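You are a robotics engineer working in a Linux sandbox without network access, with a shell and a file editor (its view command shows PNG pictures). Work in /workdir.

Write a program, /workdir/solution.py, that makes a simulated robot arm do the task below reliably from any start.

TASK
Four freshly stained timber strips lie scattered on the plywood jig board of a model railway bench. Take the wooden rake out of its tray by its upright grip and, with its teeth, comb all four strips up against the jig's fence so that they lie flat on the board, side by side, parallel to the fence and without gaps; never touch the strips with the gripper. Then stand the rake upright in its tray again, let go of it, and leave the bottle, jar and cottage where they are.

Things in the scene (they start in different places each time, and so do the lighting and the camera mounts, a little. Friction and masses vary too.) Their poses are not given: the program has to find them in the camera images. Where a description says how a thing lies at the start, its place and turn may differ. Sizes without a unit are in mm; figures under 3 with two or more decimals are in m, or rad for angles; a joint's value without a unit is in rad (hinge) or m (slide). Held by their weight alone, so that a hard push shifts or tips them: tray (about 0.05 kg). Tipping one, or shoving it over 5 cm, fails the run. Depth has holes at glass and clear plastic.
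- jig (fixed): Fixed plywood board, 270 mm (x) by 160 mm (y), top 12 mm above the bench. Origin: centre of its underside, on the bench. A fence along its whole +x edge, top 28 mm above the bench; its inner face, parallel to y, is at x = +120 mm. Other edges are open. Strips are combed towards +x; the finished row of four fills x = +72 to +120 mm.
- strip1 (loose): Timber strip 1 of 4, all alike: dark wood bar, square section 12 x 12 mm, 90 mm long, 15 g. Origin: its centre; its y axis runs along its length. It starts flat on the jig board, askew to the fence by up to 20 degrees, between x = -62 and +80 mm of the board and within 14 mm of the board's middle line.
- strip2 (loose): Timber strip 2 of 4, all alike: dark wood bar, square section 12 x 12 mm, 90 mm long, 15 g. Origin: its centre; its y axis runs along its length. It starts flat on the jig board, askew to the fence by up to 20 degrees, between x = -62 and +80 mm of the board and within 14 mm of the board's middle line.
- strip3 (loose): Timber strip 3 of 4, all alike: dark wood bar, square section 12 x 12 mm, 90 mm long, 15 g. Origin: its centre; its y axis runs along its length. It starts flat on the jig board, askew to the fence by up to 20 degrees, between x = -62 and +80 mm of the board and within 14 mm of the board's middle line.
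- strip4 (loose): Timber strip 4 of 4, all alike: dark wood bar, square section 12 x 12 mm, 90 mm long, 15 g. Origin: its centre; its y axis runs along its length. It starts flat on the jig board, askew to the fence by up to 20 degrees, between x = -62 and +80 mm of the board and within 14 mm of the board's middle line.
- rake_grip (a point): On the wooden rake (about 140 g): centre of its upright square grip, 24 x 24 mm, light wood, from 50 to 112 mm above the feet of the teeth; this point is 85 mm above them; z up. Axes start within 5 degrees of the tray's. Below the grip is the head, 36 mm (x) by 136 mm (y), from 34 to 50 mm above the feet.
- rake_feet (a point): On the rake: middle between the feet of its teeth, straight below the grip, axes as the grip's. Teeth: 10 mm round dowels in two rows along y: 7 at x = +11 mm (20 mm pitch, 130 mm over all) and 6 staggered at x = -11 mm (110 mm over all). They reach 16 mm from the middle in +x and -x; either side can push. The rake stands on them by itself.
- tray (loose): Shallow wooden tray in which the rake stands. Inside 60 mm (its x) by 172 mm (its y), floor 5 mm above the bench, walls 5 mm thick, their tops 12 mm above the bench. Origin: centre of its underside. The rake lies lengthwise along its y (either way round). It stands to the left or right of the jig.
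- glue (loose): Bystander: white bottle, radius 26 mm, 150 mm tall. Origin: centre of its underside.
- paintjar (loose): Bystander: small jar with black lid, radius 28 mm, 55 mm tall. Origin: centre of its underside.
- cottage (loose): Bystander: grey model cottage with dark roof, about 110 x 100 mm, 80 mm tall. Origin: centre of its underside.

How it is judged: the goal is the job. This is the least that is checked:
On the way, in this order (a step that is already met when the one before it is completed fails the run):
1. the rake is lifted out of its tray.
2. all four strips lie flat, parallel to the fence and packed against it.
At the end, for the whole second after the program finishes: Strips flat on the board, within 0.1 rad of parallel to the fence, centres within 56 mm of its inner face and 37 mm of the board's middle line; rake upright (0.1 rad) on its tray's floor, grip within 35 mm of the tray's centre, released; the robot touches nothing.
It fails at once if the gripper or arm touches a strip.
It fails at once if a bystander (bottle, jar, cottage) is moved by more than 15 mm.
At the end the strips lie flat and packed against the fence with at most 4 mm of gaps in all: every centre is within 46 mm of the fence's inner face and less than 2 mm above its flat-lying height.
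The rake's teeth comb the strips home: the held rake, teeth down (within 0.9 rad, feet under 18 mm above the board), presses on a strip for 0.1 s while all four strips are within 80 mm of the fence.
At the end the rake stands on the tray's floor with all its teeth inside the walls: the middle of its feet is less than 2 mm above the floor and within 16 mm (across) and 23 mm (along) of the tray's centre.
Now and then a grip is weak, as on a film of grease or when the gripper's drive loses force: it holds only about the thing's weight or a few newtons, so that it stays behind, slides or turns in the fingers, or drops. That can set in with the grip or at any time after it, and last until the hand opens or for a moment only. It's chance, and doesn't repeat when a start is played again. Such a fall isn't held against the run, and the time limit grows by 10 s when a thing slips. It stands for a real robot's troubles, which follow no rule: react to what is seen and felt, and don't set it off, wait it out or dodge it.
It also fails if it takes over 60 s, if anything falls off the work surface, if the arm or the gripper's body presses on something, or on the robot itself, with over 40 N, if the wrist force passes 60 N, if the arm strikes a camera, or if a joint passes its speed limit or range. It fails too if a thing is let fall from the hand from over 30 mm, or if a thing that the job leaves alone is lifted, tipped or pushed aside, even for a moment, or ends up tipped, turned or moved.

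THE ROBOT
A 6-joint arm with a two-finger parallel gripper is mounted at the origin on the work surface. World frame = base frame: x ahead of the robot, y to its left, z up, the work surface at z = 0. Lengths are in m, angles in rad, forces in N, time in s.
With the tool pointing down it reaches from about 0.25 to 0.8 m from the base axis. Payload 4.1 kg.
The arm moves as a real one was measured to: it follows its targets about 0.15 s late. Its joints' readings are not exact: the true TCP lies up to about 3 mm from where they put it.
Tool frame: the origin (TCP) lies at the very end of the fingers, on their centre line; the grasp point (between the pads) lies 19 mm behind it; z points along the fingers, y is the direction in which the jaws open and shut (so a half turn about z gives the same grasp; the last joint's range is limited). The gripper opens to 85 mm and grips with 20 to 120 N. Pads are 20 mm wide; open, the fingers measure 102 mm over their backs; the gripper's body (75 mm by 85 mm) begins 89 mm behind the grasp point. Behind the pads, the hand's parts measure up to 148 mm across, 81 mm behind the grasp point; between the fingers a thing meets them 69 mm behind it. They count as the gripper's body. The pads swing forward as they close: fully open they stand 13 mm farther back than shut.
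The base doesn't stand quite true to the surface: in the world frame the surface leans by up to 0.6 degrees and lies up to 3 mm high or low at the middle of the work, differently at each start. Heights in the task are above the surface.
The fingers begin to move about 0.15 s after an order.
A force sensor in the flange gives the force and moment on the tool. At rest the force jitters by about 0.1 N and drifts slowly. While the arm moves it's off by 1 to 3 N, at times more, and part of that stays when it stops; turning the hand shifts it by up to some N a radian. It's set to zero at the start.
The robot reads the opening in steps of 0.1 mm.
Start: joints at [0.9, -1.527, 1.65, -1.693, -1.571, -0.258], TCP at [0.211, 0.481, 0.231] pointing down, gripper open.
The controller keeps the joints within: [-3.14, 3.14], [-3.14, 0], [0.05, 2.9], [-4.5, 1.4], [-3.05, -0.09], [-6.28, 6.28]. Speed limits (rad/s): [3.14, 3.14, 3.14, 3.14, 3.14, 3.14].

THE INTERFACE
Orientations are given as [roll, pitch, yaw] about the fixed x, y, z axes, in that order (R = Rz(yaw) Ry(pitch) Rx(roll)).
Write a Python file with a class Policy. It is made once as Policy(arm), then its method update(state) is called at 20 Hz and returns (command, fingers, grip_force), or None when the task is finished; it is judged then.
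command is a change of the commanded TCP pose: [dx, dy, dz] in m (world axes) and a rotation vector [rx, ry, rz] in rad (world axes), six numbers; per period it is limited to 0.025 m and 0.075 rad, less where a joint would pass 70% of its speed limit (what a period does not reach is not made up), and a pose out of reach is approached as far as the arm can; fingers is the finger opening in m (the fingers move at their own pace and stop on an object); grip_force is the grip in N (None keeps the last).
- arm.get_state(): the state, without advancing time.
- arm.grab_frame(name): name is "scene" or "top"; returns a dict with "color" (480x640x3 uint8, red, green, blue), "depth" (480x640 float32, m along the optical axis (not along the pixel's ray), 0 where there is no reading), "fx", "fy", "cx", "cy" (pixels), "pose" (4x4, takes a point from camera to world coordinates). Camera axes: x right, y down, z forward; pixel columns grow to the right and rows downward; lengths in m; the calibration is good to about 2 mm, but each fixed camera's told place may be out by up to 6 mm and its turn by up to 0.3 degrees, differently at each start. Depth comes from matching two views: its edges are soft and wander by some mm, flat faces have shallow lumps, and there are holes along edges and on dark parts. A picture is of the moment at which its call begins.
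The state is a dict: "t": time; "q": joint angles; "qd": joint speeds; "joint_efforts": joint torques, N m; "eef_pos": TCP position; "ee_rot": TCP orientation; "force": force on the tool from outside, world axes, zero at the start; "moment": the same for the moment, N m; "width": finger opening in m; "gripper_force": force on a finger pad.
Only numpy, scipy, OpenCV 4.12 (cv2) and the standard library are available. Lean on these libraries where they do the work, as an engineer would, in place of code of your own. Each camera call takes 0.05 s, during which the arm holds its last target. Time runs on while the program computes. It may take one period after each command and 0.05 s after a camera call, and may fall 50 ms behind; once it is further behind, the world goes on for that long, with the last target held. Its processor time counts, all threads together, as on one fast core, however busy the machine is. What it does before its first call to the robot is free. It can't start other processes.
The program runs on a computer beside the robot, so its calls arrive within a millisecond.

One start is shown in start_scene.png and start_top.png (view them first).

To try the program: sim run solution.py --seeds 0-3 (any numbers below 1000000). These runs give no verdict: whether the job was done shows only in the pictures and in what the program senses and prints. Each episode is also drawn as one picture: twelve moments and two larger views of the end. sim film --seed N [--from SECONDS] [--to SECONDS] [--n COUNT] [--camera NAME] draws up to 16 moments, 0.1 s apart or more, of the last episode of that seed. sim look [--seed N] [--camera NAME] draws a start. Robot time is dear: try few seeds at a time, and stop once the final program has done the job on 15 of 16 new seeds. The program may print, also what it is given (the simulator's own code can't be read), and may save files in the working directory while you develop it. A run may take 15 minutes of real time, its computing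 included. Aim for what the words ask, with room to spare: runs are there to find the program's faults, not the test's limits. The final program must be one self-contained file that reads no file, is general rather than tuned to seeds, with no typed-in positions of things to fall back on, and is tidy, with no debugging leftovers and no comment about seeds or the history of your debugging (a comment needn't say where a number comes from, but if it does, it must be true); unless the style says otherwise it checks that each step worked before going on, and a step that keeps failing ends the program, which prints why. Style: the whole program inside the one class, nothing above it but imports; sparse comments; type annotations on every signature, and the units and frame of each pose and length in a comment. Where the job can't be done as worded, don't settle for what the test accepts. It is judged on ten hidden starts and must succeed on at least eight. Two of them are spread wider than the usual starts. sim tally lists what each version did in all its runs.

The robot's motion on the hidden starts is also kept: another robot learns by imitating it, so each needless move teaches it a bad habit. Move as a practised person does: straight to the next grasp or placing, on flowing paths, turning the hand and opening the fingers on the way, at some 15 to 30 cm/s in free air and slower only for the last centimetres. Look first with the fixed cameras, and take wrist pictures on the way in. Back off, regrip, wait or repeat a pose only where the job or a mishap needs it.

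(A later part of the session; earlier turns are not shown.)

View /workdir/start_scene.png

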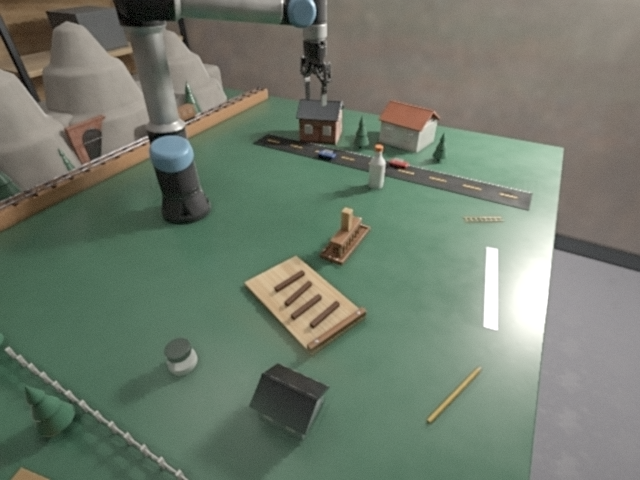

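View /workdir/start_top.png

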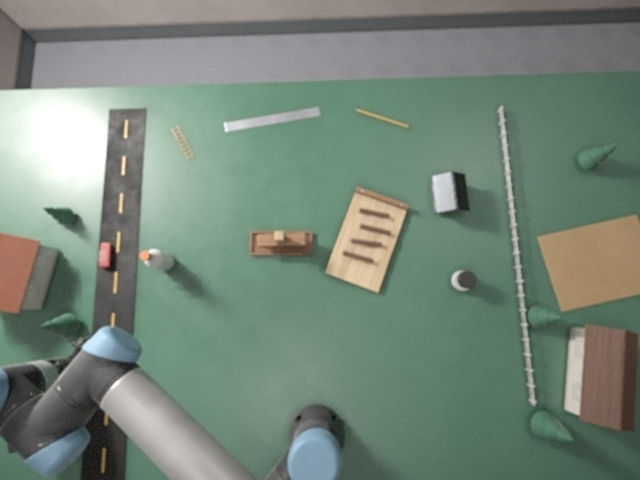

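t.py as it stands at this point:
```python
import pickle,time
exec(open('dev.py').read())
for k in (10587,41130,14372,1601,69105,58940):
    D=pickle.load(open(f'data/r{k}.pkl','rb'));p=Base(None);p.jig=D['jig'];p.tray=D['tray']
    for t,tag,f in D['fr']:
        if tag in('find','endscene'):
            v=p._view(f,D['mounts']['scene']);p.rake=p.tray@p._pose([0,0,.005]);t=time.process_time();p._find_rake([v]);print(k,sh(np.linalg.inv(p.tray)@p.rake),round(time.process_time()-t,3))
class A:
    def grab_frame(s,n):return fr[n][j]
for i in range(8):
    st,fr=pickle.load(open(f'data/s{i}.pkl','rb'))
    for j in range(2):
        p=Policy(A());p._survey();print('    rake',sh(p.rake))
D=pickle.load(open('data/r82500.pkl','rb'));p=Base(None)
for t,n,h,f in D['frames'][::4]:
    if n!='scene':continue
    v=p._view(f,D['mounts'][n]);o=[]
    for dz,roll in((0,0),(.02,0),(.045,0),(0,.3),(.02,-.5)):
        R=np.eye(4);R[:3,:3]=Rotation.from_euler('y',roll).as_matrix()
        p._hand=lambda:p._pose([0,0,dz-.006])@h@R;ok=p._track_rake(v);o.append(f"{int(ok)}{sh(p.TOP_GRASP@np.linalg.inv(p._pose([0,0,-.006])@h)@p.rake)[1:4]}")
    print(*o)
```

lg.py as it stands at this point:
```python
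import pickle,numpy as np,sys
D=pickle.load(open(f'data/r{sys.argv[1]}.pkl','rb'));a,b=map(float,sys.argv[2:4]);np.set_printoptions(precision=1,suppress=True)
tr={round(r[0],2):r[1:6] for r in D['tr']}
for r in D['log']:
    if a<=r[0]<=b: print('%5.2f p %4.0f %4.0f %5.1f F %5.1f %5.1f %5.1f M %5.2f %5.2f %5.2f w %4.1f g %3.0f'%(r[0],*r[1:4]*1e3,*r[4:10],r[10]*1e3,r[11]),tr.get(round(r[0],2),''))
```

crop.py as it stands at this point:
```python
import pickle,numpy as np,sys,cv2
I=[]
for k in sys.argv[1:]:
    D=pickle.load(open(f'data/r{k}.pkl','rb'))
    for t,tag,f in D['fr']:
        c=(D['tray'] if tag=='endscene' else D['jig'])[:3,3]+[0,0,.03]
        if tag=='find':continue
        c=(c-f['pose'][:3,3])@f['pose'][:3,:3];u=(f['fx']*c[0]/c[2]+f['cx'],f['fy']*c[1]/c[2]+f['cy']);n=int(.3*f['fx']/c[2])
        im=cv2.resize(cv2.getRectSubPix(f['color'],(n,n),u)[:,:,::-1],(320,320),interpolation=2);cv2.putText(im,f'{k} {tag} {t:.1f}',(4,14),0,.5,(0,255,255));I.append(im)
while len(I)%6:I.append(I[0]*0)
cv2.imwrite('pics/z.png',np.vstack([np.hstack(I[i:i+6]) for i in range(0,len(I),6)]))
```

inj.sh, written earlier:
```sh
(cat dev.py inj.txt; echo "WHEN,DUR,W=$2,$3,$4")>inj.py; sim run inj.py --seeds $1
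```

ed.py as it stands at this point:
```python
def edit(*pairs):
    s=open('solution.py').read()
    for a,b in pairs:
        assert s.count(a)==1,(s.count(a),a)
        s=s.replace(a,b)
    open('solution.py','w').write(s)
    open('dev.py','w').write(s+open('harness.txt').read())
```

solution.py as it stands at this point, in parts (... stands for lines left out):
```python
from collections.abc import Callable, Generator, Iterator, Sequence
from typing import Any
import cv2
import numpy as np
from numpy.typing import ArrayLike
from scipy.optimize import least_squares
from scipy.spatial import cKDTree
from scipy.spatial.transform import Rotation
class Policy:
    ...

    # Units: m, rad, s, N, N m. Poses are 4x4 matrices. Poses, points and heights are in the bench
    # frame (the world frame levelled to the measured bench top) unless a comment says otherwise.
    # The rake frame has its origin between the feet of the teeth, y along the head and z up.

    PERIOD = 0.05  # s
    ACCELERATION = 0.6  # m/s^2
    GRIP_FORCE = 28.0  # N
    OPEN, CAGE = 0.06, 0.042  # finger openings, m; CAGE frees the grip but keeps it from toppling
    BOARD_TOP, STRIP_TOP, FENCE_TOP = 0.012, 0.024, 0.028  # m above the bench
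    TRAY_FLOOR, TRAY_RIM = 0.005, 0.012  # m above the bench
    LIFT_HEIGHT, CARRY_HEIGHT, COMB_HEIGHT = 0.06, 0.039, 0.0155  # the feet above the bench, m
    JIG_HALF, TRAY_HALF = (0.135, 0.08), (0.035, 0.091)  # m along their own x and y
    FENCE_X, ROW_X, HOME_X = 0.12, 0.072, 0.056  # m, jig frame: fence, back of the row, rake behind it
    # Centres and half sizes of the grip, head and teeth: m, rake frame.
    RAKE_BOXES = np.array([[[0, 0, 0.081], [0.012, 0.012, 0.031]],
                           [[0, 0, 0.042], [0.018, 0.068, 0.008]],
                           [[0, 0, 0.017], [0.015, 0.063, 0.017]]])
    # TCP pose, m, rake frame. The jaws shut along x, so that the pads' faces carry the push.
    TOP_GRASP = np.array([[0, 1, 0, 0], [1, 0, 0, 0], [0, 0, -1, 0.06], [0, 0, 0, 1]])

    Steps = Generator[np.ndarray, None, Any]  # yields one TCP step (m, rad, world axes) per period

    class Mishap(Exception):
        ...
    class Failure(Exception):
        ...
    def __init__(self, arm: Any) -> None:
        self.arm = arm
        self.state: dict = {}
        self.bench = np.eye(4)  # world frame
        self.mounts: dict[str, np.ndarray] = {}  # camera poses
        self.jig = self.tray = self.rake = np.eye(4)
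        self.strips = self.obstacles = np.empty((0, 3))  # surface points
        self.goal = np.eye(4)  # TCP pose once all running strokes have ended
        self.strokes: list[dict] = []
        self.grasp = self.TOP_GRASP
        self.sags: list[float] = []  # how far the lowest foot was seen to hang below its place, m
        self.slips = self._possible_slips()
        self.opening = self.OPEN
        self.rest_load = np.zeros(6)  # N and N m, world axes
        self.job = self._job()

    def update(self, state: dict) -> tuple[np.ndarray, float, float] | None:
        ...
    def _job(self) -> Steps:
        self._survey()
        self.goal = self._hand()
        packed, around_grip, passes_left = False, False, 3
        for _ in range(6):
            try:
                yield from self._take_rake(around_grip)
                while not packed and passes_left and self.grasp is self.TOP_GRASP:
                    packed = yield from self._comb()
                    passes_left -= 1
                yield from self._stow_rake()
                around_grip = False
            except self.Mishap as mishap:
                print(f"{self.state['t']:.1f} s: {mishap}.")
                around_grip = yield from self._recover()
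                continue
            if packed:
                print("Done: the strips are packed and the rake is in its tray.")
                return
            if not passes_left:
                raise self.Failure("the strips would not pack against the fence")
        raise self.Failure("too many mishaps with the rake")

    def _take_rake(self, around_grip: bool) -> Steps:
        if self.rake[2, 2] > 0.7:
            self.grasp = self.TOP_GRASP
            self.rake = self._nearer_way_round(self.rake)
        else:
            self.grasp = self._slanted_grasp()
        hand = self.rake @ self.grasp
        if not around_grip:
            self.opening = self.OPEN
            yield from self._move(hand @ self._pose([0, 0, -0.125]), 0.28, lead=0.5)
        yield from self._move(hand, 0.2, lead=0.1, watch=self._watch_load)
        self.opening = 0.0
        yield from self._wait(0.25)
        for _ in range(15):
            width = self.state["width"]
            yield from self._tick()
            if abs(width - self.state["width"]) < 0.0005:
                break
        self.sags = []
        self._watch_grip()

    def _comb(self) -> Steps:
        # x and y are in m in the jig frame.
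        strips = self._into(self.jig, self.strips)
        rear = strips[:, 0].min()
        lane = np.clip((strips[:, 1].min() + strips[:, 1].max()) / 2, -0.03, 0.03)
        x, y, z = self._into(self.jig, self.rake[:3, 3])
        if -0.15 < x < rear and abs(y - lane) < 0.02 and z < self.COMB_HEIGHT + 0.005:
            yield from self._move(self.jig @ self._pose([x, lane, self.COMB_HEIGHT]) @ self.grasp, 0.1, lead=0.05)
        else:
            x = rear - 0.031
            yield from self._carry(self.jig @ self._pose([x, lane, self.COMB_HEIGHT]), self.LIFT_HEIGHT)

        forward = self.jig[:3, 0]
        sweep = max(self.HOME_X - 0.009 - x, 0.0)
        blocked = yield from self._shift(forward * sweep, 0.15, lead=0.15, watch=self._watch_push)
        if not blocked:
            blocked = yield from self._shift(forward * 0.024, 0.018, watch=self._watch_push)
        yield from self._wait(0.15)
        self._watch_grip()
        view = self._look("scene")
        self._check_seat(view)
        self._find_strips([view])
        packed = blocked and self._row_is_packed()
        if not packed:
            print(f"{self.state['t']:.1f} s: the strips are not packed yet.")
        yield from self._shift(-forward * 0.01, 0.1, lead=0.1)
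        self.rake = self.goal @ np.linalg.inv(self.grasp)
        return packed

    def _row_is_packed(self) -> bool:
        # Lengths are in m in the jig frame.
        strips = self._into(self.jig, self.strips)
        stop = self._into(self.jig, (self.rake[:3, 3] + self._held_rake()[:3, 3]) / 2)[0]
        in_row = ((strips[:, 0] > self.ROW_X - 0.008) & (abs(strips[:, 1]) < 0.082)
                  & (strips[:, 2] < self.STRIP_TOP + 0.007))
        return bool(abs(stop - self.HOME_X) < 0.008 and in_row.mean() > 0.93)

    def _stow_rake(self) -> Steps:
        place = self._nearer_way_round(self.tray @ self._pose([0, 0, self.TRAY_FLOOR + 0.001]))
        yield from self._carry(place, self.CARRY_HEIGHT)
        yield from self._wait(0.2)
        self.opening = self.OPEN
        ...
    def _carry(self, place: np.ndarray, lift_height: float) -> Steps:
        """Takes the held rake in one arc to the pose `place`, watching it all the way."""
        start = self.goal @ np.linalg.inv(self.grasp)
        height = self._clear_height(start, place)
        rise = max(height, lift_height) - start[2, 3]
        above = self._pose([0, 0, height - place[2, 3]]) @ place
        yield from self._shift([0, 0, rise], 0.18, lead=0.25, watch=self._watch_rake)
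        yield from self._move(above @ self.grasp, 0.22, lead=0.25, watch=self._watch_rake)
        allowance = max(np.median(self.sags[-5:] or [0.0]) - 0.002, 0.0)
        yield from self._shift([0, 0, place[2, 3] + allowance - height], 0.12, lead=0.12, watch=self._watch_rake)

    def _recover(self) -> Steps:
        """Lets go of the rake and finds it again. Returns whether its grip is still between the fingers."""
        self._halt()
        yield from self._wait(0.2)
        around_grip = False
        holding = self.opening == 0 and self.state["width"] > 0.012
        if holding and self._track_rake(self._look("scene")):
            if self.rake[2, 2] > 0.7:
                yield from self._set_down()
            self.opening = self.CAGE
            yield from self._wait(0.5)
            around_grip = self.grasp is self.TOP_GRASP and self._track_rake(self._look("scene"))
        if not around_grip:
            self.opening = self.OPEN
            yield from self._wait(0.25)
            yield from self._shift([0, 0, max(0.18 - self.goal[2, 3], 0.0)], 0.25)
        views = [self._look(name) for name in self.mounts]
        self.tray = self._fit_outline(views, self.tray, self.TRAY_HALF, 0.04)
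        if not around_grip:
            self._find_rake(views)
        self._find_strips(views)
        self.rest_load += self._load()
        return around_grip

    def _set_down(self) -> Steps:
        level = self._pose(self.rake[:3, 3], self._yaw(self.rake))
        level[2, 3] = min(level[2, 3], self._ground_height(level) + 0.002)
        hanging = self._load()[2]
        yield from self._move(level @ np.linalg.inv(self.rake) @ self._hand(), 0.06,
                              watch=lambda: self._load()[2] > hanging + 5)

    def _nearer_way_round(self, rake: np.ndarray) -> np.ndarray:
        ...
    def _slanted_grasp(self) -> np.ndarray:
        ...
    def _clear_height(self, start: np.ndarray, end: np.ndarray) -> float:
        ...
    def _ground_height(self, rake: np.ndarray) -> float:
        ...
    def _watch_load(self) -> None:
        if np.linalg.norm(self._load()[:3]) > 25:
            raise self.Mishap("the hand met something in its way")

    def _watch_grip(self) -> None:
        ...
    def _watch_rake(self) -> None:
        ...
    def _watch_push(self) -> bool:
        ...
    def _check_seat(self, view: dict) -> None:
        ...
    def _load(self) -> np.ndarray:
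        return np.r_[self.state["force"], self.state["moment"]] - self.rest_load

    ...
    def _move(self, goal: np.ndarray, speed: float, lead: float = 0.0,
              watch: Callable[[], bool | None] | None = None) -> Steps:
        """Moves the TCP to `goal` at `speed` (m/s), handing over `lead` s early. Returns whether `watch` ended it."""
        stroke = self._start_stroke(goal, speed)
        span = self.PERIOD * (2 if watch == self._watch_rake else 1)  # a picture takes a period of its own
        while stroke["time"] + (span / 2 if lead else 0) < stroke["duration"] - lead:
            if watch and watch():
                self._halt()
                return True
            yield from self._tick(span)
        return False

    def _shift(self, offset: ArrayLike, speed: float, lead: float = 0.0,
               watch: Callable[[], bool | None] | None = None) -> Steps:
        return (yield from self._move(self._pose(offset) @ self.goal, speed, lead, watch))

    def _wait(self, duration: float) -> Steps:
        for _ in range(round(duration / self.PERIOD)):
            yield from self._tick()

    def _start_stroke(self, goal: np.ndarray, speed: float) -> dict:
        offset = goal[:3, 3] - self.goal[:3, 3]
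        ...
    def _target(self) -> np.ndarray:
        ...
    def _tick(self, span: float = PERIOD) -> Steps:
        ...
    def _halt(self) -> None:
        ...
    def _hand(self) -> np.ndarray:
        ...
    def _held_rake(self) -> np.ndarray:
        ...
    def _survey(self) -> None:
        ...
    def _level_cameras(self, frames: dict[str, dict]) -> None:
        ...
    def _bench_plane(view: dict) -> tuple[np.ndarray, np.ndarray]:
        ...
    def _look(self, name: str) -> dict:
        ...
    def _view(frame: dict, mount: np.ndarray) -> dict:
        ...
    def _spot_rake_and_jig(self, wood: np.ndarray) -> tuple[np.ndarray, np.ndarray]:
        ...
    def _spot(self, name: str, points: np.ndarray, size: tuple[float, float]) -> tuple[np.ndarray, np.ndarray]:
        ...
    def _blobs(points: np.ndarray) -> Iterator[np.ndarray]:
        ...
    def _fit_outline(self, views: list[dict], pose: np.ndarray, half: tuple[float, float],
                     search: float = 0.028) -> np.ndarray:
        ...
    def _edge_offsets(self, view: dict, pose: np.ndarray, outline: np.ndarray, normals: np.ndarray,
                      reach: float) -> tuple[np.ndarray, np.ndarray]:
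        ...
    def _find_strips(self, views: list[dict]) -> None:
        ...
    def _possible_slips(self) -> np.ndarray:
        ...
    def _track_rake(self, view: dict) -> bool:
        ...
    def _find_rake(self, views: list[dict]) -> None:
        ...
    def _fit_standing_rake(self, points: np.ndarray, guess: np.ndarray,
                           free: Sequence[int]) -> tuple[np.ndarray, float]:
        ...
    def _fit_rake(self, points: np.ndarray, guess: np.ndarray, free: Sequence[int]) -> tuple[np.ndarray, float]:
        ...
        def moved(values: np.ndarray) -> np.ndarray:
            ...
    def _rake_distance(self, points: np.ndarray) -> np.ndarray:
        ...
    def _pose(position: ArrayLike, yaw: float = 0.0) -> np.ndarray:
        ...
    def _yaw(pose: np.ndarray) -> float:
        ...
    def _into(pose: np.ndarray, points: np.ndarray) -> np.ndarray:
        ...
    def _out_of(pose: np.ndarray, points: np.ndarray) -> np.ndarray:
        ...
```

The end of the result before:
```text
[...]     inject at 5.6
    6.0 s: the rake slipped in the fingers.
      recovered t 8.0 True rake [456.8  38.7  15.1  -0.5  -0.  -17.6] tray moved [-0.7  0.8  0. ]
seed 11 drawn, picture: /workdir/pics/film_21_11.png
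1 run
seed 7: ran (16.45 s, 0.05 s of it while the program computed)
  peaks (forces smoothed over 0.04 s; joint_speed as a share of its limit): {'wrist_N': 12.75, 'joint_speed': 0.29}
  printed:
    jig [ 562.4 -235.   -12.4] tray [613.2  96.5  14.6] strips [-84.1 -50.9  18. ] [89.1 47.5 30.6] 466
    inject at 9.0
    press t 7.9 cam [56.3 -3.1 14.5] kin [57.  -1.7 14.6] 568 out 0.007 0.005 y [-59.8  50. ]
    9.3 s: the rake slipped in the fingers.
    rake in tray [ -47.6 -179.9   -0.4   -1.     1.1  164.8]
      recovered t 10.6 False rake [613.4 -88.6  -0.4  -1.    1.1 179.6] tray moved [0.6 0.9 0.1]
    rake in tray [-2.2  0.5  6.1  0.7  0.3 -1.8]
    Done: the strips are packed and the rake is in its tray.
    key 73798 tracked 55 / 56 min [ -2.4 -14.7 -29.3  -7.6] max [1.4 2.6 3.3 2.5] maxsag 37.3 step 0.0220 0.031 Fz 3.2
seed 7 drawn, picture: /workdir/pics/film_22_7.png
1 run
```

```bash
cd /workdir; sim film --seed 11 --from 5.5 --to 11.3 --n 16
```

```text
picture: /workdir/pics/part_0_11.png
```

View /workdir/pics/part_0_11.png

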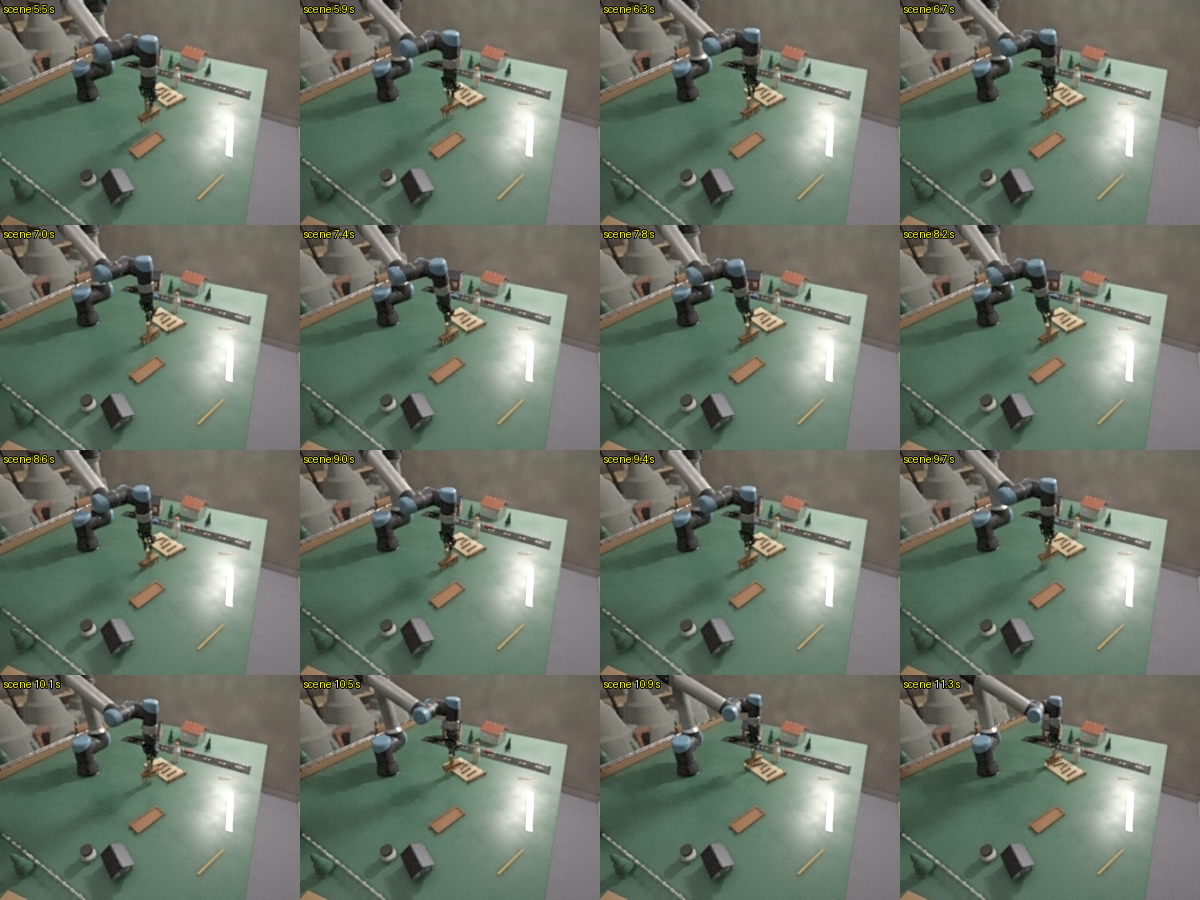

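```bash
cd /workdir; python3 - <<'E'
from ed import edit
edit(('''teeth: m, rake frame.
    RAKE_BOXES = np.array([[[0, 0, 0.081], [0.012, 0.012, 0.031]],
                           [[0, 0, 0.042], [0.018, 0.068, 0.008]],
                           [[0, 0, 0.017], [0.015, 0.063, 0.017]]])''','''teeth: m, rake frame. They overlap, leaving no inner faces.
    RAKE_BOXES = np.array([[[0, 0, 0.066], [0.012, 0.012, 0.046]],
                           [[0, 0, 0.042], [0.018, 0.068, 0.008]],
                           [[0, 0, 0.025], [0.016, 0.064, 0.025]]])'''),
('GRIP_FORCE = 28.0  # N','GRIP_FORCE = 20.0  # N; light, so that the rake gives in the fingers if it meets something'),
('''        self._watch_grip()
        load = self._load()
''','''        self._watch_grip()
        self._watch_load()
        load = self._load()
'''),
('[:3]) > 25:','[:3]) > 28:'),
('''        self._halt()
        yield from self._wait(0.2)
''','''        self._halt()
        if np.linalg.norm(self._load()[:3]) > 10:
            yield from self._move(self._hand(), 0.2)
        yield from self._wait(0.2)
'''))
E
sed -i "s/\['gripper_force'\]>20/['gripper_force']>14/; s/28\./20./" inj.txt
OMP_NUM_THREADS=1 python3 t.py | grep -v "^jig\|rake"
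```

```text
10587 [-3.6  3.9  6.2  1.8  1.1  0.1] 0.06
10587 [-3.7  1.   4.2 -0.3  1.9 -0.4] 0.047
41130 [-2.1 -2.4  4.3  0.3  0.2 -1.6] 0.046
41130 [-2.2 -2.9  4.5 -1.   1.7 -1.1] 0.045
14372 [ 1.1  0.1  5.   0.2 -1.5 -0.1] 0.048
14372 [ 1.   2.   5.2  1.3 -1.9 -1.2] 0.05
1601 [-5.7 -2.5  4.9 -0.   1.   0.6] 0.051
1601 [-6.2 -1.3  4.4  0.3  0.9  1.2] 0.043
69105 [ 4.7  1.   5.8  0.5 -1.6 -1.1] 0.046
69105 [3.1 0.9 5.2 0.9 0.  0.8] 0.045
58940 [ -1.   -0.6   6.6  -0.1   0.9 176.6] 0.055
58940 [-0.1 -1.7  5.3 -0.2 -0.9  2.3] 0.041
1[-0.9 -0.3 -0.6] 1[-0.6 -0.2 -0.5] 1[-0.6 -0.2 -0.5] 1[-0.9 -0.3 -0.6] 1[-0.6 -0.2 -0.5]
1[1.9 0.4 1.2] 1[2.  0.8 1.2] 1[2.1 0.5 1.3] 1[2.1 0.8 1.3] 1[2.  0.8 1.2]
1[2.8 0.6 1.4] 1[2.7 0.4 1. ] 1[2.8 0.6 1.4] 1[2.8 0.6 1.4] 1[2.6 0.5 1.2]
1[1.8 0.2 1.3] 1[1.8 0.3 1.3] 1[1.8 0.3 1.3] 1[1.6 0.2 1.1] 1[1.6 0.3 1.2]
1[1.9 1.3 1.2] 1[2.3 1.6 1.3] 1[2.3 1.6 1.3] 1[2.5 1.5 1.6] 1[2.5 1.5 1.6]
1[-0.7  0.9 -0. ] 1[-0.8  1.  -0.2] 1[-0.1  1.4  0.3] 1[-0.2  1.4  0.2] 1[-0.7  0.9 -0. ]
1[1.7 1.1 1.3] 1[1.9 0.8 1.3] 1[2.3 1.  1.6] 1[1.7 1.1 1.3] 1[1.8 0.8 1.3]
```

```bash
cd /workdir; grep -n "GRIP_FORCE =\|0.066" solution.py; sh inj.sh 11 1.5 9 .0255; sh inj.sh 3 1.55 9 .0255; sh inj.sh 5 3.6 9 .0255; sh inj.sh 12 1.2 9 .06
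```

```text
21:    GRIP_FORCE = 20.0  # N; light, so that the rake gives in the fingers if it meets something
29:    RAKE_BOXES = np.array([[[0, 0, 0.066], [0.012, 0.012, 0.046]],
seed 11: ran (17.97 s, 0.07 s of it while the program computed)
  peaks (forces smoothed over 0.04 s; joint_speed as a share of its limit): {'wrist_N': 12.48, 'joint_speed': 0.24}
  printed:
    jig [439.4 280.1 -21.5] tray [ 570.  -163.4  163.2] strips [-71.6 -55.9  18. ] [86.5 54.1 30.1] 410
    inject at 5.6167
    6.0 s: the rake slipped in the fingers.
      recovered t 7.1 True rake [459.8  56.5  -1.5  -1.7  -0.  -17.5] tray moved [-0.7  0.8  0. ]
    press t 12.5 cam [62.4  0.2 15.8] kin [64.2 -1.5 14.8] 140 out 0.000 0.000 y [-56.2  45.5]
    rake in tray [  4.2   0.9   4.7   0.6   0.3 179.6]
    Done: the strips are packed and the rake is in its tray.
    key 95391 tracked 69 / 69 min [ -4.9 -13.6 -51.2  -3.6] max [5.  4.2 4.4 4.6] maxsag 55.0 step 0.0220 0.011 Fz 12.8
seed 11 drawn, picture: /workdir/pics/film_23_11.png
1 run
seed 3: stopped at 8.46 s: the force at the wrist passed 60 N (8.46 s, 0.06 s of it while the program computed)
  peaks (forces smoothed over 0.04 s; joint_speed as a share of its limit): {'wrist_N': 60.44, 'joint_speed': 0.27}
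  printed:
    jig [ 501.5 -171.1    3.8] tray [615.8  42.9 164.4] strips [-72.6 -50.3  18. ] [82.6 48.2 28.5] 433
    inject at 5.1083
    5.4 s: the rake slipped in the fingers.
      recovered t 6.4 True rake [ 439.5 -145.1   11.6   -0.8   -0.     0.4] tray moved [-0.4  0.5  0.1]
    8.4 s: the hand met something in its way.
seed 3 drawn, picture: /workdir/pics/film_24_3.png
1 run
seed 5: ran (15.4 s)
  peaks (forces smoothed over 0.04 s; joint_speed as a share of its limit): {'wrist_N': 13.43, 'joint_speed': 0.19}
  printed:
    jig [ 605.  -200.3  -10.1] tray [567.1 188.  158.8] strips [-76.9 -41.5  18. ] [84.6 56.6 28.9] 480
    inject at 6.65
    3.5 s: the rake slipped in the fingers.
      recovered t 4.8 True rake [574.  181.9   5.2   1.9   0.  -18.7] tray moved [-2.1 -0.6  0.6]
    press t 10.2 cam [60.6  2.6 14.4] kin [58.9  4.5 15.3] 437 out 0.005 0.005 y [-53.2  56.3]
    rake in tray [ -1.9  -1.8   4.4   1.2  -1.  178.7]
    Done: the strips are packed and the rake is in its tray.
    key 46439 tracked 57 / 57 min [ -0.2  -3.4 -19.   -2.6] max [2.3 3.7 0.3 2.5] maxsag 21.6 step 0.0220 0.012 Fz 6.7
seed 5 drawn, picture: /workdir/pics/film_25_5.png
1 run
seed 12: ran (15.01 s, 0.06 s of it while the program computed)
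  peaks (forces smoothed over 0.04 s; joint_speed as a share of its limit): {'wrist_N': 10.38, 'joint_speed': 0.19}
  printed:
    jig [558.  -82.5 -14.9] tray [560.1 249.  162.6] strips [-79.7 -54.   18. ] [88.4 49.9 29.4] 437
    inject at 4.1583
    4.5 s: the fingers have no firm hold of the rake.
      recovered t 5.5 True rake [510.3  99.7  -0.5   1.4  -0.  -15.9] tray moved [-1.  -0.6 -0.2]
    press t 10.0 cam [57.7 -2.2 15.3] kin [54.7 -3.1 14.7] 382 out 0.008 0.005 y [-60.3  46.7]
    rake in tray [-5.8 -2.5  4.2 -0.5  1.5  0.8]
    Done: the strips are packed and the rake is in its tray.
    key 54113 tracked 56 / 56 min [  1.4  -3.6 -48.   -2.1] max [ 4.5 36.4  1.   2.8] maxsag 50.9 step 0.0220 0.009 Fz 10.2
seed 12 drawn, picture: /workdir/pics/film_26_12.png
1 run
```

```bash
cd /workdir; sim film --seed 3 --from 5.1 --to 8.45 --n 6; python3 lg.py 95391 11.6 12.8; python3 lg.py 46439 2.9 5.9; python3 crop.py 95391 46439 54113; ls pics/part*
```

```text
picture: /workdir/pics/part_1_3.png
11.62 p  485  261  70.9 F  -0.1   0.4  -1.2 M  0.01  0.05 -0.00 w 23.4 g  25 
11.67 p  486  260  70.9 F  -0.4   0.1  -1.4 M  0.02  0.05  0.01 w 23.4 g  25 
11.72 p  487  260  70.9 F  -0.2  -0.2  -0.7 M  0.02  0.05  0.01 w 23.4 g  25 
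11.77 p  488  260  70.9 F  -0.3   0.1  -0.8 M  0.03  0.05  0.00 w 23.4 g  25 
11.82 p  489  259  70.9 F  -0.1  -0.0  -0.9 M  0.02  0.07  0.00 w 23.4 g  25 
11.87 p  490  259  70.9 F  -0.9   0.1  -0.8 M  0.02  0.05  0.00 w 23.4 g  25 
11.92 p  491  259  70.9 F  -0.5   0.2  -1.0 M  0.03  0.05  0.01 w 23.4 g  25 
11.97 p  491  258  70.9 F  -0.7   0.2  -0.6 M  0.03  0.06  0.00 w 23.4 g  25 
12.02 p  492  258  70.9 F  -0.2   0.2  -0.6 M  0.03  0.06  0.00 w 23.4 g  25 
12.07 p  493  258  70.9 F  -0.6   0.4  -1.0 M  0.02  0.07  0.01 w 23.4 g  25 
12.12 p  494  257  70.9 F  -0.3   0.4  -0.8 M  0.02  0.07  0.00 w 23.4 g  25 
12.17 p  495  257  70.9 F  -0.5   0.2  -0.7 M  0.02  0.06 -0.00 w 23.4 g  25 
12.22 p  496  257  70.9 F  -0.7  -0.0  -0.8 M  0.03  0.06  0.01 w 23.4 g  25 
12.27 p  497  256  70.9 F  -0.5   0.1  -0.8 M  0.03  0.07  0.00 w 23.4 g  25 
12.32 p  497  256  70.9 F  -2.8   0.8  -0.6 M  0.30  0.97  0.07 w 23.4 g  24 
12.37 p  498  256  70.7 F  -5.9   1.5   0.6 M  0.69  2.02  0.11 w 23.4 g  23 
12.42 p  498  256  70.6 F  -8.4   2.9   0.9 M  1.11  2.98  0.12 w 23.4 g  22 
12.47 p  499  256  70.5 F  -9.9   3.6   1.0 M  1.38  3.60  0.10 w 23.4 g  22 
12.52 p  499  256  70.4 F -11.3   4.4   1.1 M  1.53  3.91  0.09 w 23.4 g  23 [ 1.  -1.7  1.7  1.   1.9]
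12.62 p  499  256  70.3 F -12.3   4.2   1.8 M  1.59  4.19  0.07 w 23.4 g  23 
12.67 p  499  256  70.3 F -11.4   4.1   0.7 M  1.54  3.98  0.07 w 23.4 g  23 
12.72 p  498  256  70.3 F  -8.6   3.6  -0.5 M  1.34  3.15  0.10 w 23.4 g  22 [ 1.  -3.4  4.2  4.4  4.6]
 2.90 p  572  180  64.4 F   0.0  -0.2   0.2 M -0.03  0.02  0.02 w 39.0 g   0 
 2.95 p  572  180  64.1 F   0.2  -0.0   0.3 M -0.04  0.02  0.01 w 31.6 g   0 
 3.00 p  572  180  64.0 F  -0.1  -0.7   2.9 M -0.10 -0.06  0.09 w 24.1 g   6 
 3.05 p  572  180  64.1 F  -0.4  -0.3   2.1 M -0.07  0.13  0.02 w 23.7 g  22 [ 1.   0.9  1.7 -0.1  1.2]
 3.15 p  572  180  64.1 F  -0.7  -0.2   2.2 M -0.08  0.13  0.02 w 23.7 g  22 [1.  0.9 3.7 0.3 1.9]
 3.25 p  572  180  64.6 F   0.1  -0.2  -1.9 M -0.04 -0.01  0.01 w 23.6 g  22 [ 1.   1.8  0.2 -0.5  0.5]
 3.35 p  572  180  69.6 F   0.4  -0.1  -2.0 M -0.04 -0.06  0.01 w 23.4 g  20 [ 1.  -0.2  2.8 -5.1  1.3]
 3.45 p  572  179  81.1 F  -0.6  -0.8  -1.6 M -0.02 -0.08  0.01 w 23.3 g  20 [  1.    1.5   1.9 -17.8   1.7]
 3.55 p  573  179  96.2 F   0.4  -1.2  -0.3 M -0.04 -0.05  0.02 w 23.2 g  21 
 3.60 p  573  179 101.6 F  -0.5   0.2  -0.8 M -0.01 -0.03  0.00 w 23.2 g  21 
 3.65 p  573  179 104.5 F  -0.2   0.2  -1.9 M -0.03 -0.01  0.01 w 23.2 g  21 
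 3.70 p  573  179 106.0 F   0.2  -0.1  -1.7 M -0.04 -0.01  0.02 w 23.2 g  21 [  1.   -0.1   1.8 -17.2   0.5]
 3.80 p  572  179 107.1 F  -0.0  -0.7  -2.0 M -0.05 -0.01  0.02 w 23.2 g  21 
 3.85 p  572  179 107.1 F  -0.3  -0.9  -1.9 M -0.06 -0.01  0.02 w 23.2 g  21 
 3.90 p  572  179 106.6 F  -0.2  -0.3  -2.0 M -0.03  0.00  0.02 w 23.2 g  21 
 3.95 p  572  179 105.3 F  -0.6  -0.4  -1.2 M -0.05  0.03  0.01 w 23.2 g  21 
 4.00 p  573  179 103.2 F   0.5  -0.2  -1.4 M -0.06  0.01  0.02 w 23.2 g  21 
 4.05 p  572  180 100.6 F   0.6  -0.5  -0.8 M -0.04  0.01  0.02 w 23.2 g  21 
 4.10 p  573  180  97.8 F  -0.2  -0.3  -0.9 M -0.04  0.02  0.01 w 23.2 g  21 
 4.15 p  573  180  94.9 F  -0.2  -0.6  -1.5 M -0.03  0.00  0.01 w 23.2 g  21 
 4.20 p  573  180  92.0 F  -0.3  -0.5  -1.1 M -0.04  0.01  0.01 w 23.2 g  21 
 4.25 p  573  180  89.1 F   0.2   0.2  -1.1 M -0.03  0.00  0.01 w 23.2 g  21 
 4.30 p  573  180  86.6 F  -0.6  -0.3  -1.3 M -0.02  0.02  0.01 w 23.2 g  21 
 4.35 p  573  180  84.9 F   0.3   0.0  -1.3 M -0.01  0.02  0.01 w 23.2 g  21 
 4.40 p  573  180  84.0 F   0.5  -0.3  -1.0 M -0.03  0.02  0.01 w 23.2 g  21 
 4.45 p  573  180  83.5 F   0.3   0.2  -0.9 M -0.02  0.01  0.01 w 23.2 g  21 
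 4.50 p  573  180  83.3 F   0.2  -0.0   0.6 M -0.01  0.01  0.01 w 29.1 g   0 
 4.55 p  573  180  83.2 F   0.2  -0.3   0.8 M -0.02  0.02  0.00 w 36.5 g   0 
 4.60 p  573  180  83.2 F  -0.0  -0.2   0.8 M -0.03  0.02  0.02 w 41.7 g   0 
 4.65 p  573  180  83.2 F   0.1  -0.3   0.6 M -0.03  0.01  0.01 w 42.1 g   0 
 4.70 p  573  180  83.1 F  -0.0  -0.5   1.0 M -0.02  0.01  0.01 w 42.1 g   0 
 4.75 p  573  180  83.1 F   0.1  -0.4   0.7 M -0.02  0.01  0.01 w 42.1 g   0 
 4.80 p  573  180  83.1 F   0.1  -0.2   0.5 M -0.02  0.01  0.01 w 42.1 g   0 [  1.    0.9   2.1 -19.    2.5]
 5.00 p  573  180  83.1 F   0.2  -0.2   0.9 M -0.02  0.02  0.01 w 42.1 g   0 
 5.05 p  573  180  83.1 F  -0.1  -0.2   0.7 M -0.01  0.01  0.00 w 42.1 g   0 
 5.10 p  573  180  82.6 F   0.3   0.7   0.9 M -0.00  0.01  0.01 w 42.1 g   0 
 5.15 p  573  180  81.1 F   0.5   0.6   1.8 M  0.01  0.01  0.01 w 42.1 g   0 
 5.20 p  573  180  78.4 F  -0.0   0.0   1.2 M -0.01  0.03  0.01 w 42.1 g   0 
 5.25 p  573  180  74.7 F   0.1   0.0   0.7 M -0.06  0.01  0.01 w 42.1 g   0 
 5.30 p  573  180  70.8 F   0.4  -0.9  -0.9 M -0.10  0.02  0.01 w 42.1 g   0 
 5.35 p  573  180  67.8 F   0.1  -0.2  -0.5 M -0.12  0.04  0.02 w 42.1 g   0 
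 5.40 p  573  179  66.0 F  -0.0  -0.5  -0.8 M -0.11  0.03  0.02 w 36.0 g   0 
 5.45 p  573  179  65.1 F   0.2  -0.7  -0.5 M -0.12  0.01  0.03 w 28.6 g   0 
 5.50 p  573  179  64.7 F   0.2  -1.7   3.3 M -0.31  0.03  0.03 w 23.6 g  21 
 5.55 p  574  179  64.7 F  -1.1  -1.1   6.1 M -0.20  0.49  0.06 w 23.6 g  21 [ 1.   0.7 -1.7 -1.  -0.8]
 5.65 p  574  179  64.6 F  -1.9  -1.0   6.7 M -0.23  0.57  0.06 w 23.6 g  21 [ 1.   1.1 -0.5 -0.5  0.1]
 5.75 p  573  179  65.0 F   0.5  -0.5  -2.1 M -0.12 -0.01  0.04 w 23.6 g  20 [ 1.   0.6 -2.  -1.3 -1.8]
 5.85 p  573  179  69.7 F   0.8  -0.8  -1.5 M -0.12 -0.05  0.03 w 23.6 g  20 [ 1.   0.3 -1.6 -2.  -1.7]
pics/part_0_11.png
pics/part_1_3.png
```

View /workdir/pics/part_1_3.png

View /workdir/pics/z.png

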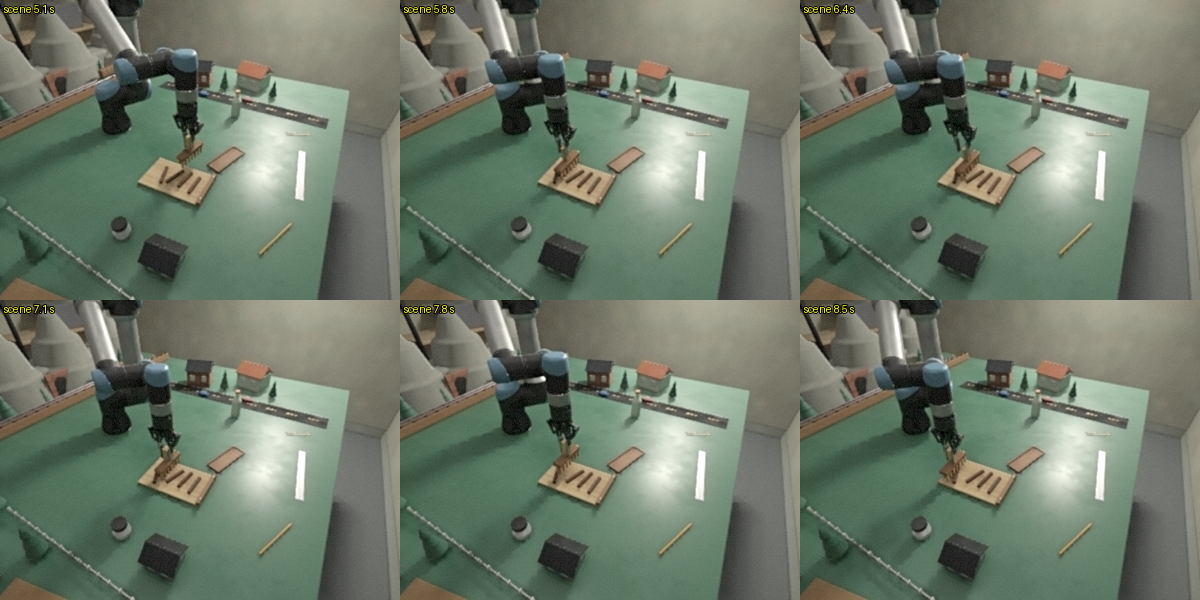

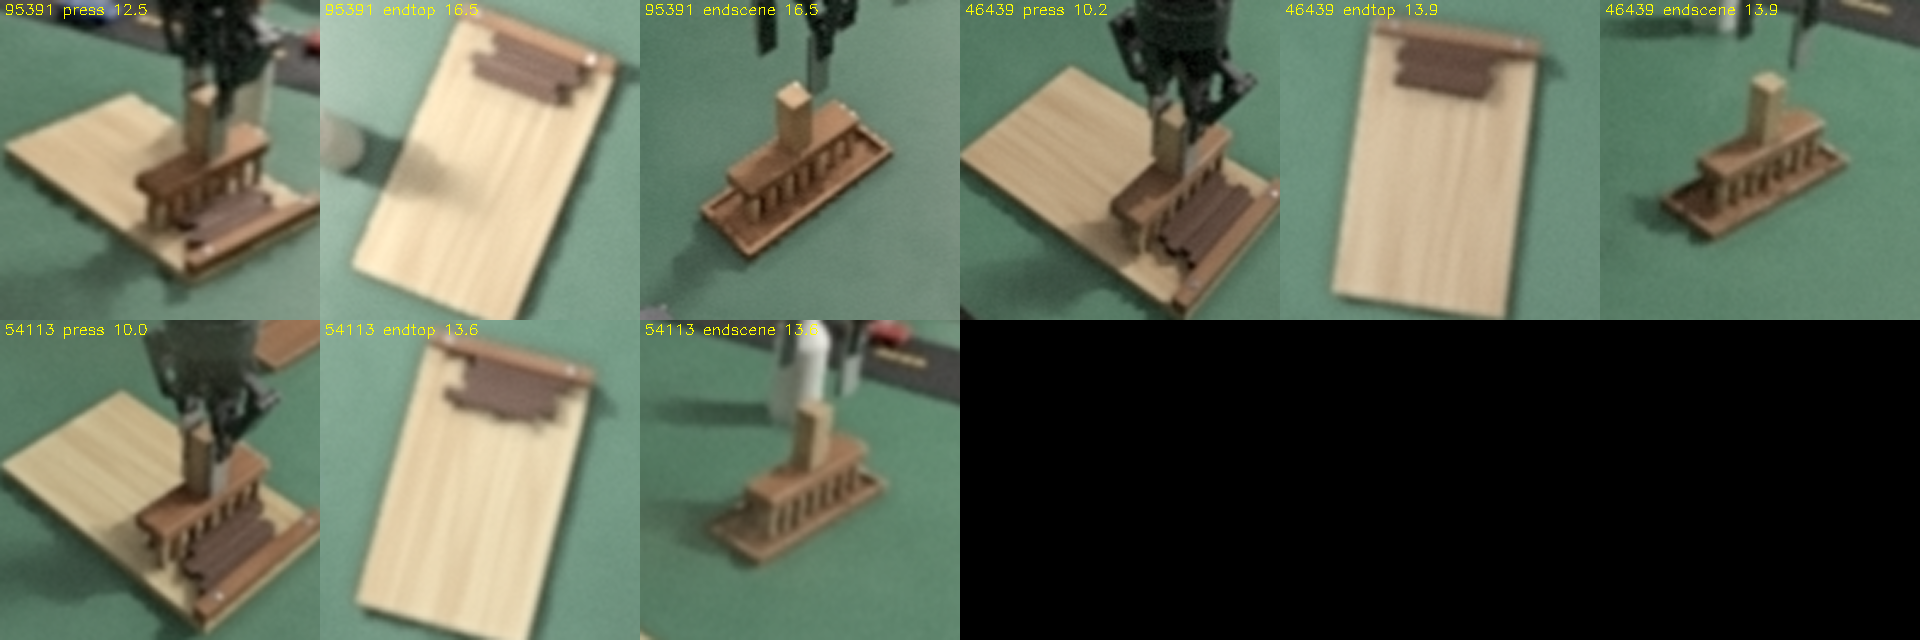

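```bash
cd /workdir; grep -c "wary" solution.py; python3 - <<'E'
from ed import edit
edit(('''        self.slips = self._possible_slips()
''','''        self.slips = self._possible_slips()
        self.wary = False  # a mishap may have left something where the rake is next put down
'''),
('''                around_grip = yield from self._recover()
''','''                around_grip = yield from self._recover()
                packed = packed and not self._row_may_be_disturbed()
'''),
('''            x = rear - 0.031
''','''            if self.wary and self._rake_near_jig():
                rear = min(rear, max(x - 0.035, -0.11))  # the rake may be hiding a strip
            x = rear - 0.031
'''),
('''        packed = blocked and self._row_is_packed()
''','''        packed = blocked and self._rake_is_home(view) and self._strips_in_row()
'''),
('forward * 0.024, 0.018','forward * 0.028, 0.018'),
('''    def _row_is_packed(self) -> bool:
        # Lengths are in m in the jig frame.
        strips = self._into(self.jig, self.strips)
        stop = self._into(self.jig, (self.rake[:3, 3] + self._held_rake()[:3, 3]) / 2)[0]
        in_row = ((strips[:, 0] > self.ROW_X - 0.008) & (abs(strips[:, 1]) < 0.082)
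                  & (strips[:, 2] < self.STRIP_TOP + 0.007))
        return bool(abs(stop - self.HOME_X) < 0.008 and in_row.mean() > 0.93)
''','''    def _rake_is_home(self, view: dict) -> bool:
        """Whether the rake is seen to have stopped four strips' width from the fence."""
        x, y, z = self._into(self.jig, view["wood"]).T  # m, jig frame
        x = x - (self.FENCE_X + self.JIG_HALF[0]) / 2
        fence = (abs(x) < 0.015) & (abs(y) < self.JIG_HALF[1]) & (z > self.STRIP_TOP + 0.001)
        view_error = np.median(x[fence]) if fence.sum() > 20 else 0.0
        return bool(abs(self._into(self.jig, self.rake[:3, 3])[0] - view_error - self.HOME_X) < 0.009)

    def _strips_in_row(self) -> bool:
        x, _, z = self._into(self.jig, self.strips).T  # m, jig frame
        return bool(np.mean((x > self.ROW_X - 0.01) & (z < self.STRIP_TOP + 0.007)) > 0.92)

    def _row_may_be_disturbed(self) -> bool:
        level_with_row = self._into(self.jig, self.rake[:3, 3])[0] > self.HOME_X
        return self._rake_near_jig() and (level_with_row or not self._strips_in_row())

    def _rake_near_jig(self) -> bool:
        return bool((abs(self._into(self.jig, self.rake[:3, 3])[:2]) < np.add(self.JIG_HALF, 0.08)).all())
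'''),
('''        allowance = max(np.median(self.sags[-5:] or [0.0]) - 0.002, 0.0)
        yield from self._shift([0, 0, place[2, 3] + allowance - height], 0.12, lead=0.12, watch=self._watch_rake)
''','''        landing = place[2, 3] + max(np.median(self.sags[-5:] or [0.0]) - 0.002, 0.0)
        by_feel = 0.014 if self.wary else 0.0
        yield from self._shift([0, 0, landing + by_feel - height], 0.12, lead=0.12, watch=self._watch_rake)
        if self.wary:
            if (yield from self._move_until_contact(self._pose([0, 0, -by_feel]) @ self.goal, 0.018)):
                if self._held_rake()[2, 3] > landing + 0.005:
                    raise self.Mishap("the rake came down on something")
                yield from self._move(self._pose([0, 0, 0.0015]) @ self._hand(), 0.1)
            self.wary = False
'''),
('''        hanging = self._load()[2]
        yield from self._move(level @ np.linalg.inv(self.rake) @ self._hand(), 0.06,
                              watch=lambda: self._load()[2] > hanging + 5)
''','''        yield from self._move_until_contact(level @ np.linalg.inv(self.rake) @ self._hand(), 0.05)
'''),
('''    def _wait(self''','''    def _move_until_contact(self, goal: np.ndarray, speed: float) -> Steps:
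        hanging = min(self._load()[2], 1.0)
        return (yield from self._move(goal, speed, watch=lambda: self._load()[2] > hanging + 4))

    def _wait(self'''),
('''        self._find_strips(views)
        self.rest_load += self._load()
''','''        if self._rake_near_jig():
            self._find_strips(views)
        ground = self._ground_height(self.rake)
        if self.rake[2, 2] > np.cos(0.08) and abs(self.rake[2, 3] - ground) < 0.003:
            self.rake = self._pose([*self.rake[:2, 3], ground], self._yaw(self.rake))
        self.wary = True
'''),
('''        self.rest_load = np.zeros(6)  # N and N m, world axes
''',''),
('''        return np.r_[self.state["force"], self.state["moment"]] - self.rest_load
''','''        return np.r_[self.state["force"], self.state["moment"]]  # N and N m, world axes
'''))
h=open('harness.txt').read()
h=h.replace("def _row_is_packed(s):","def _rake_is_home(s,v):\n        x,y,z=s._into(s.jig,v['wood']).T;x=x-.1275;f=(abs(x)<.015)&(abs(y)<.08)&(z>.025);print('fence n',f.sum(),'rel stop %.1f'%(1e3*(s._into(s.jig,s.rake[:3,3])[0]-np.median(x[f]))),end=' ')").replace("super()._row_is_packed()","super()._rake_is_home(v)")
open('harness.txt','w').write(h);edit()
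E
cat > top.txt <<'E'

H=Policy
class Policy(H):
    once=False
    def _comb(s):
        if not s.once:
            s.once=True
            p=s._nearer_way_round(s._pose([.46,(s.jig[1,3]+s.tray[1,3])/2,.001],.2))
            yield from s._carry(p,.06);yield from s._wait(.3);s.opening=.08;yield from s._wait(.5)
            yield from s._shift([0,0,.03],.1);yield from s._shift([D*.09,D*.018,0],.1);yield from s._wait(.6)
            raise s.Mishap('toppled by harness')
        return (yield from super()._comb())
E
sh inj.sh 3 1.55 9 .0255; sh inj.sh 13 3.8 9 .0255; (cat dev.py top.txt; echo D=1)>inj.py; sim run inj.py --seeds 6;  (cat dev.py top.txt; echo D=-1)>inj.py; sim run inj.py --seeds 1
```

```text
0
seed 3: ran (15.58 s, 0.08 s of it while the program computed)
  peaks (forces smoothed over 0.04 s; joint_speed as a share of its limit): {'wrist_N': 14.78, 'joint_speed': 0.27}
  printed:
    jig [ 501.5 -171.1    3.8] tray [615.8  42.9 164.4] strips [-72.6 -50.3  18. ] [82.6 48.2 28.5] 433
    inject at 5.1333
    5.4 s: the rake slipped in the fingers.
      recovered t 6.4 True rake [ 440.1 -145.6   12.     0.     0.     0.4] tray moved [-0.4  0.7  0.1]
    fence n 341 rel stop 56.6 press t 11.1 cam [57.6 -6.8 14.7] kin [56.9 -7.2 14.7] 397 out 0.010 0.005 y [-66.3  49.1]
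    rake in tray [ -1.7  -0.8   4.3  -0.2   0.6 179.3]
    Done: the strips are packed and the rake is in its tray.
    key 3407 tracked 47 / 47 min [  0.7  -1.7 -31.4  -1.7] max [10.   3.4  1.6  2.2] maxsag 33.2 step 0.0220 0.033 Fz 12.2
seed 3 drawn, picture: /workdir/pics/film_27_3.png
1 run
seed 13: ran (19.32 s, 0.07 s of it while the program computed)
  peaks (forces smoothed over 0.04 s; joint_speed as a share of its limit): {'wrist_N': 13.83, 'joint_speed': 0.21}
  printed:
    jig [538.8 -19.2 -11. ] tray [596.7 250.9 157.1] strips [-76.1 -46.2  18. ] [97.6 56.3 29. ] 404
    inject at 6.875
    fence n 261 rel stop 57.1 press t 7.2 cam [60.   4.8 13.3] kin [57.7  5.1 15.5] 265 out 0.004 0.000 y [-41.5  52.8]
    7.7 s: the rake slipped in the fingers.
      recovered t 8.6 True rake [593.1 -25.3  12.    0.    0.  -11.4] tray moved [-0.7 -0.2  0. ]
    9.7 s: the fingers have no firm hold of the rake.
      recovered t 10.6 True rake [595.2 -27.1  12.    0.    0.  -11.4] tray moved [0. 0. 0.]
    fence n 321 rel stop 59.9 press t 14.6 cam [61.4  6.8 15.2] kin [56.9  5.3 14.6] 257 out 0.000 0.000 y [-44.8  51.3]
    rake in tray [-3.1 -2.4  7.1  0.  -0.5 -1.3]
    Done: the strips are packed and the rake is in its tray.
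    key 95561 tracked 62 / 62 min [  1.   -9.1 -24.3  -1.6] max [7.3 5.4 3.5 3.4] maxsag 24.8 step 0.0220 0.017 Fz 10.6
seed 13 drawn, picture: /workdir/pics/film_28_13.png
1 run
seed 6: ran (38.11 s, 0.06 s of it while the program computed)
  peaks (forces smoothed over 0.04 s; joint_speed as a share of its limit): {'wrist_N': 13.01, 'joint_speed': 0.49}
  printed:
    jig [599.7 222.2  -5.6] tray [ 644.6 -161.4  172.3] strips [-75.9 -54.3  18. ] [91.1 44.5 28.6] 340
    9.5 s: toppled by harness.
    rake in tray [ 157.4 -184.6    3.3   -0.3  -61.9   18.1]
      recovered t 10.7 False rake [ 512.9   41.2    3.3   -0.3  -61.9 -169.4] tray moved [-0.1  1.1  0.2]
    14.1 s: the fingers have no firm hold of the rake.
    rake in tray [ 162.8 -183.5   10.1   14.5  -82.5    2. ]
      recovered t 15.5 False rake [506.1  39.7  10.1  14.5 -82.5 174.7] tray moved [0.2 0.5 0.3]
    height 0.06
    rake in tray [13.   3.2  5.6  0.8 -1.5 -0.9]
    fence n 113 rel stop 55.9 press t 33.0 cam [56.5 -8.8 13.4] kin [56.9 -4.6 15.2] 201 out 0.000 0.000 y [-55.3  48.6]
    rake in tray [  0.6   2.7   5.3   0.2   1.4 179.1]
    Done: the strips are packed and the rake is in its tray.
    key 19119 tracked 128 / 128 min [-3.5 -5.3 -3.6 -5.1] max [3.5 7.1 3.8 3.7] maxsag 4.5 step 0.0220 0.069 Fz 8.7
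seed 6 drawn, picture: /workdir/pics/film_29_6.png
1 run
seed 1: ran (10.62 s, 0.07 s of it while the program computed)
  peaks (forces smoothed over 0.04 s; joint_speed as a share of its limit): {'wrist_N': 4.36, 'joint_speed': 0.26}
  printed:
    jig [ 614.2 -112.8   20.6] tray [550.6 264.1 176.4] strips [-81.2 -53.2  18.1] [82.2 50.6 28.7] 424
    7.9 s: toppled by harness.
    Giving up: the rake's pose cannot be made out.
    key 14339 tracked 19 / 19 min [-2.2 -2.4 -3.  -0.8] max [1.9 4.4 3.3 3.5] maxsag 3.6 step 0.0220 0.033 Fz 3.1
seed 1 drawn, picture: /workdir/pics/film_30_1.png
1 run
```

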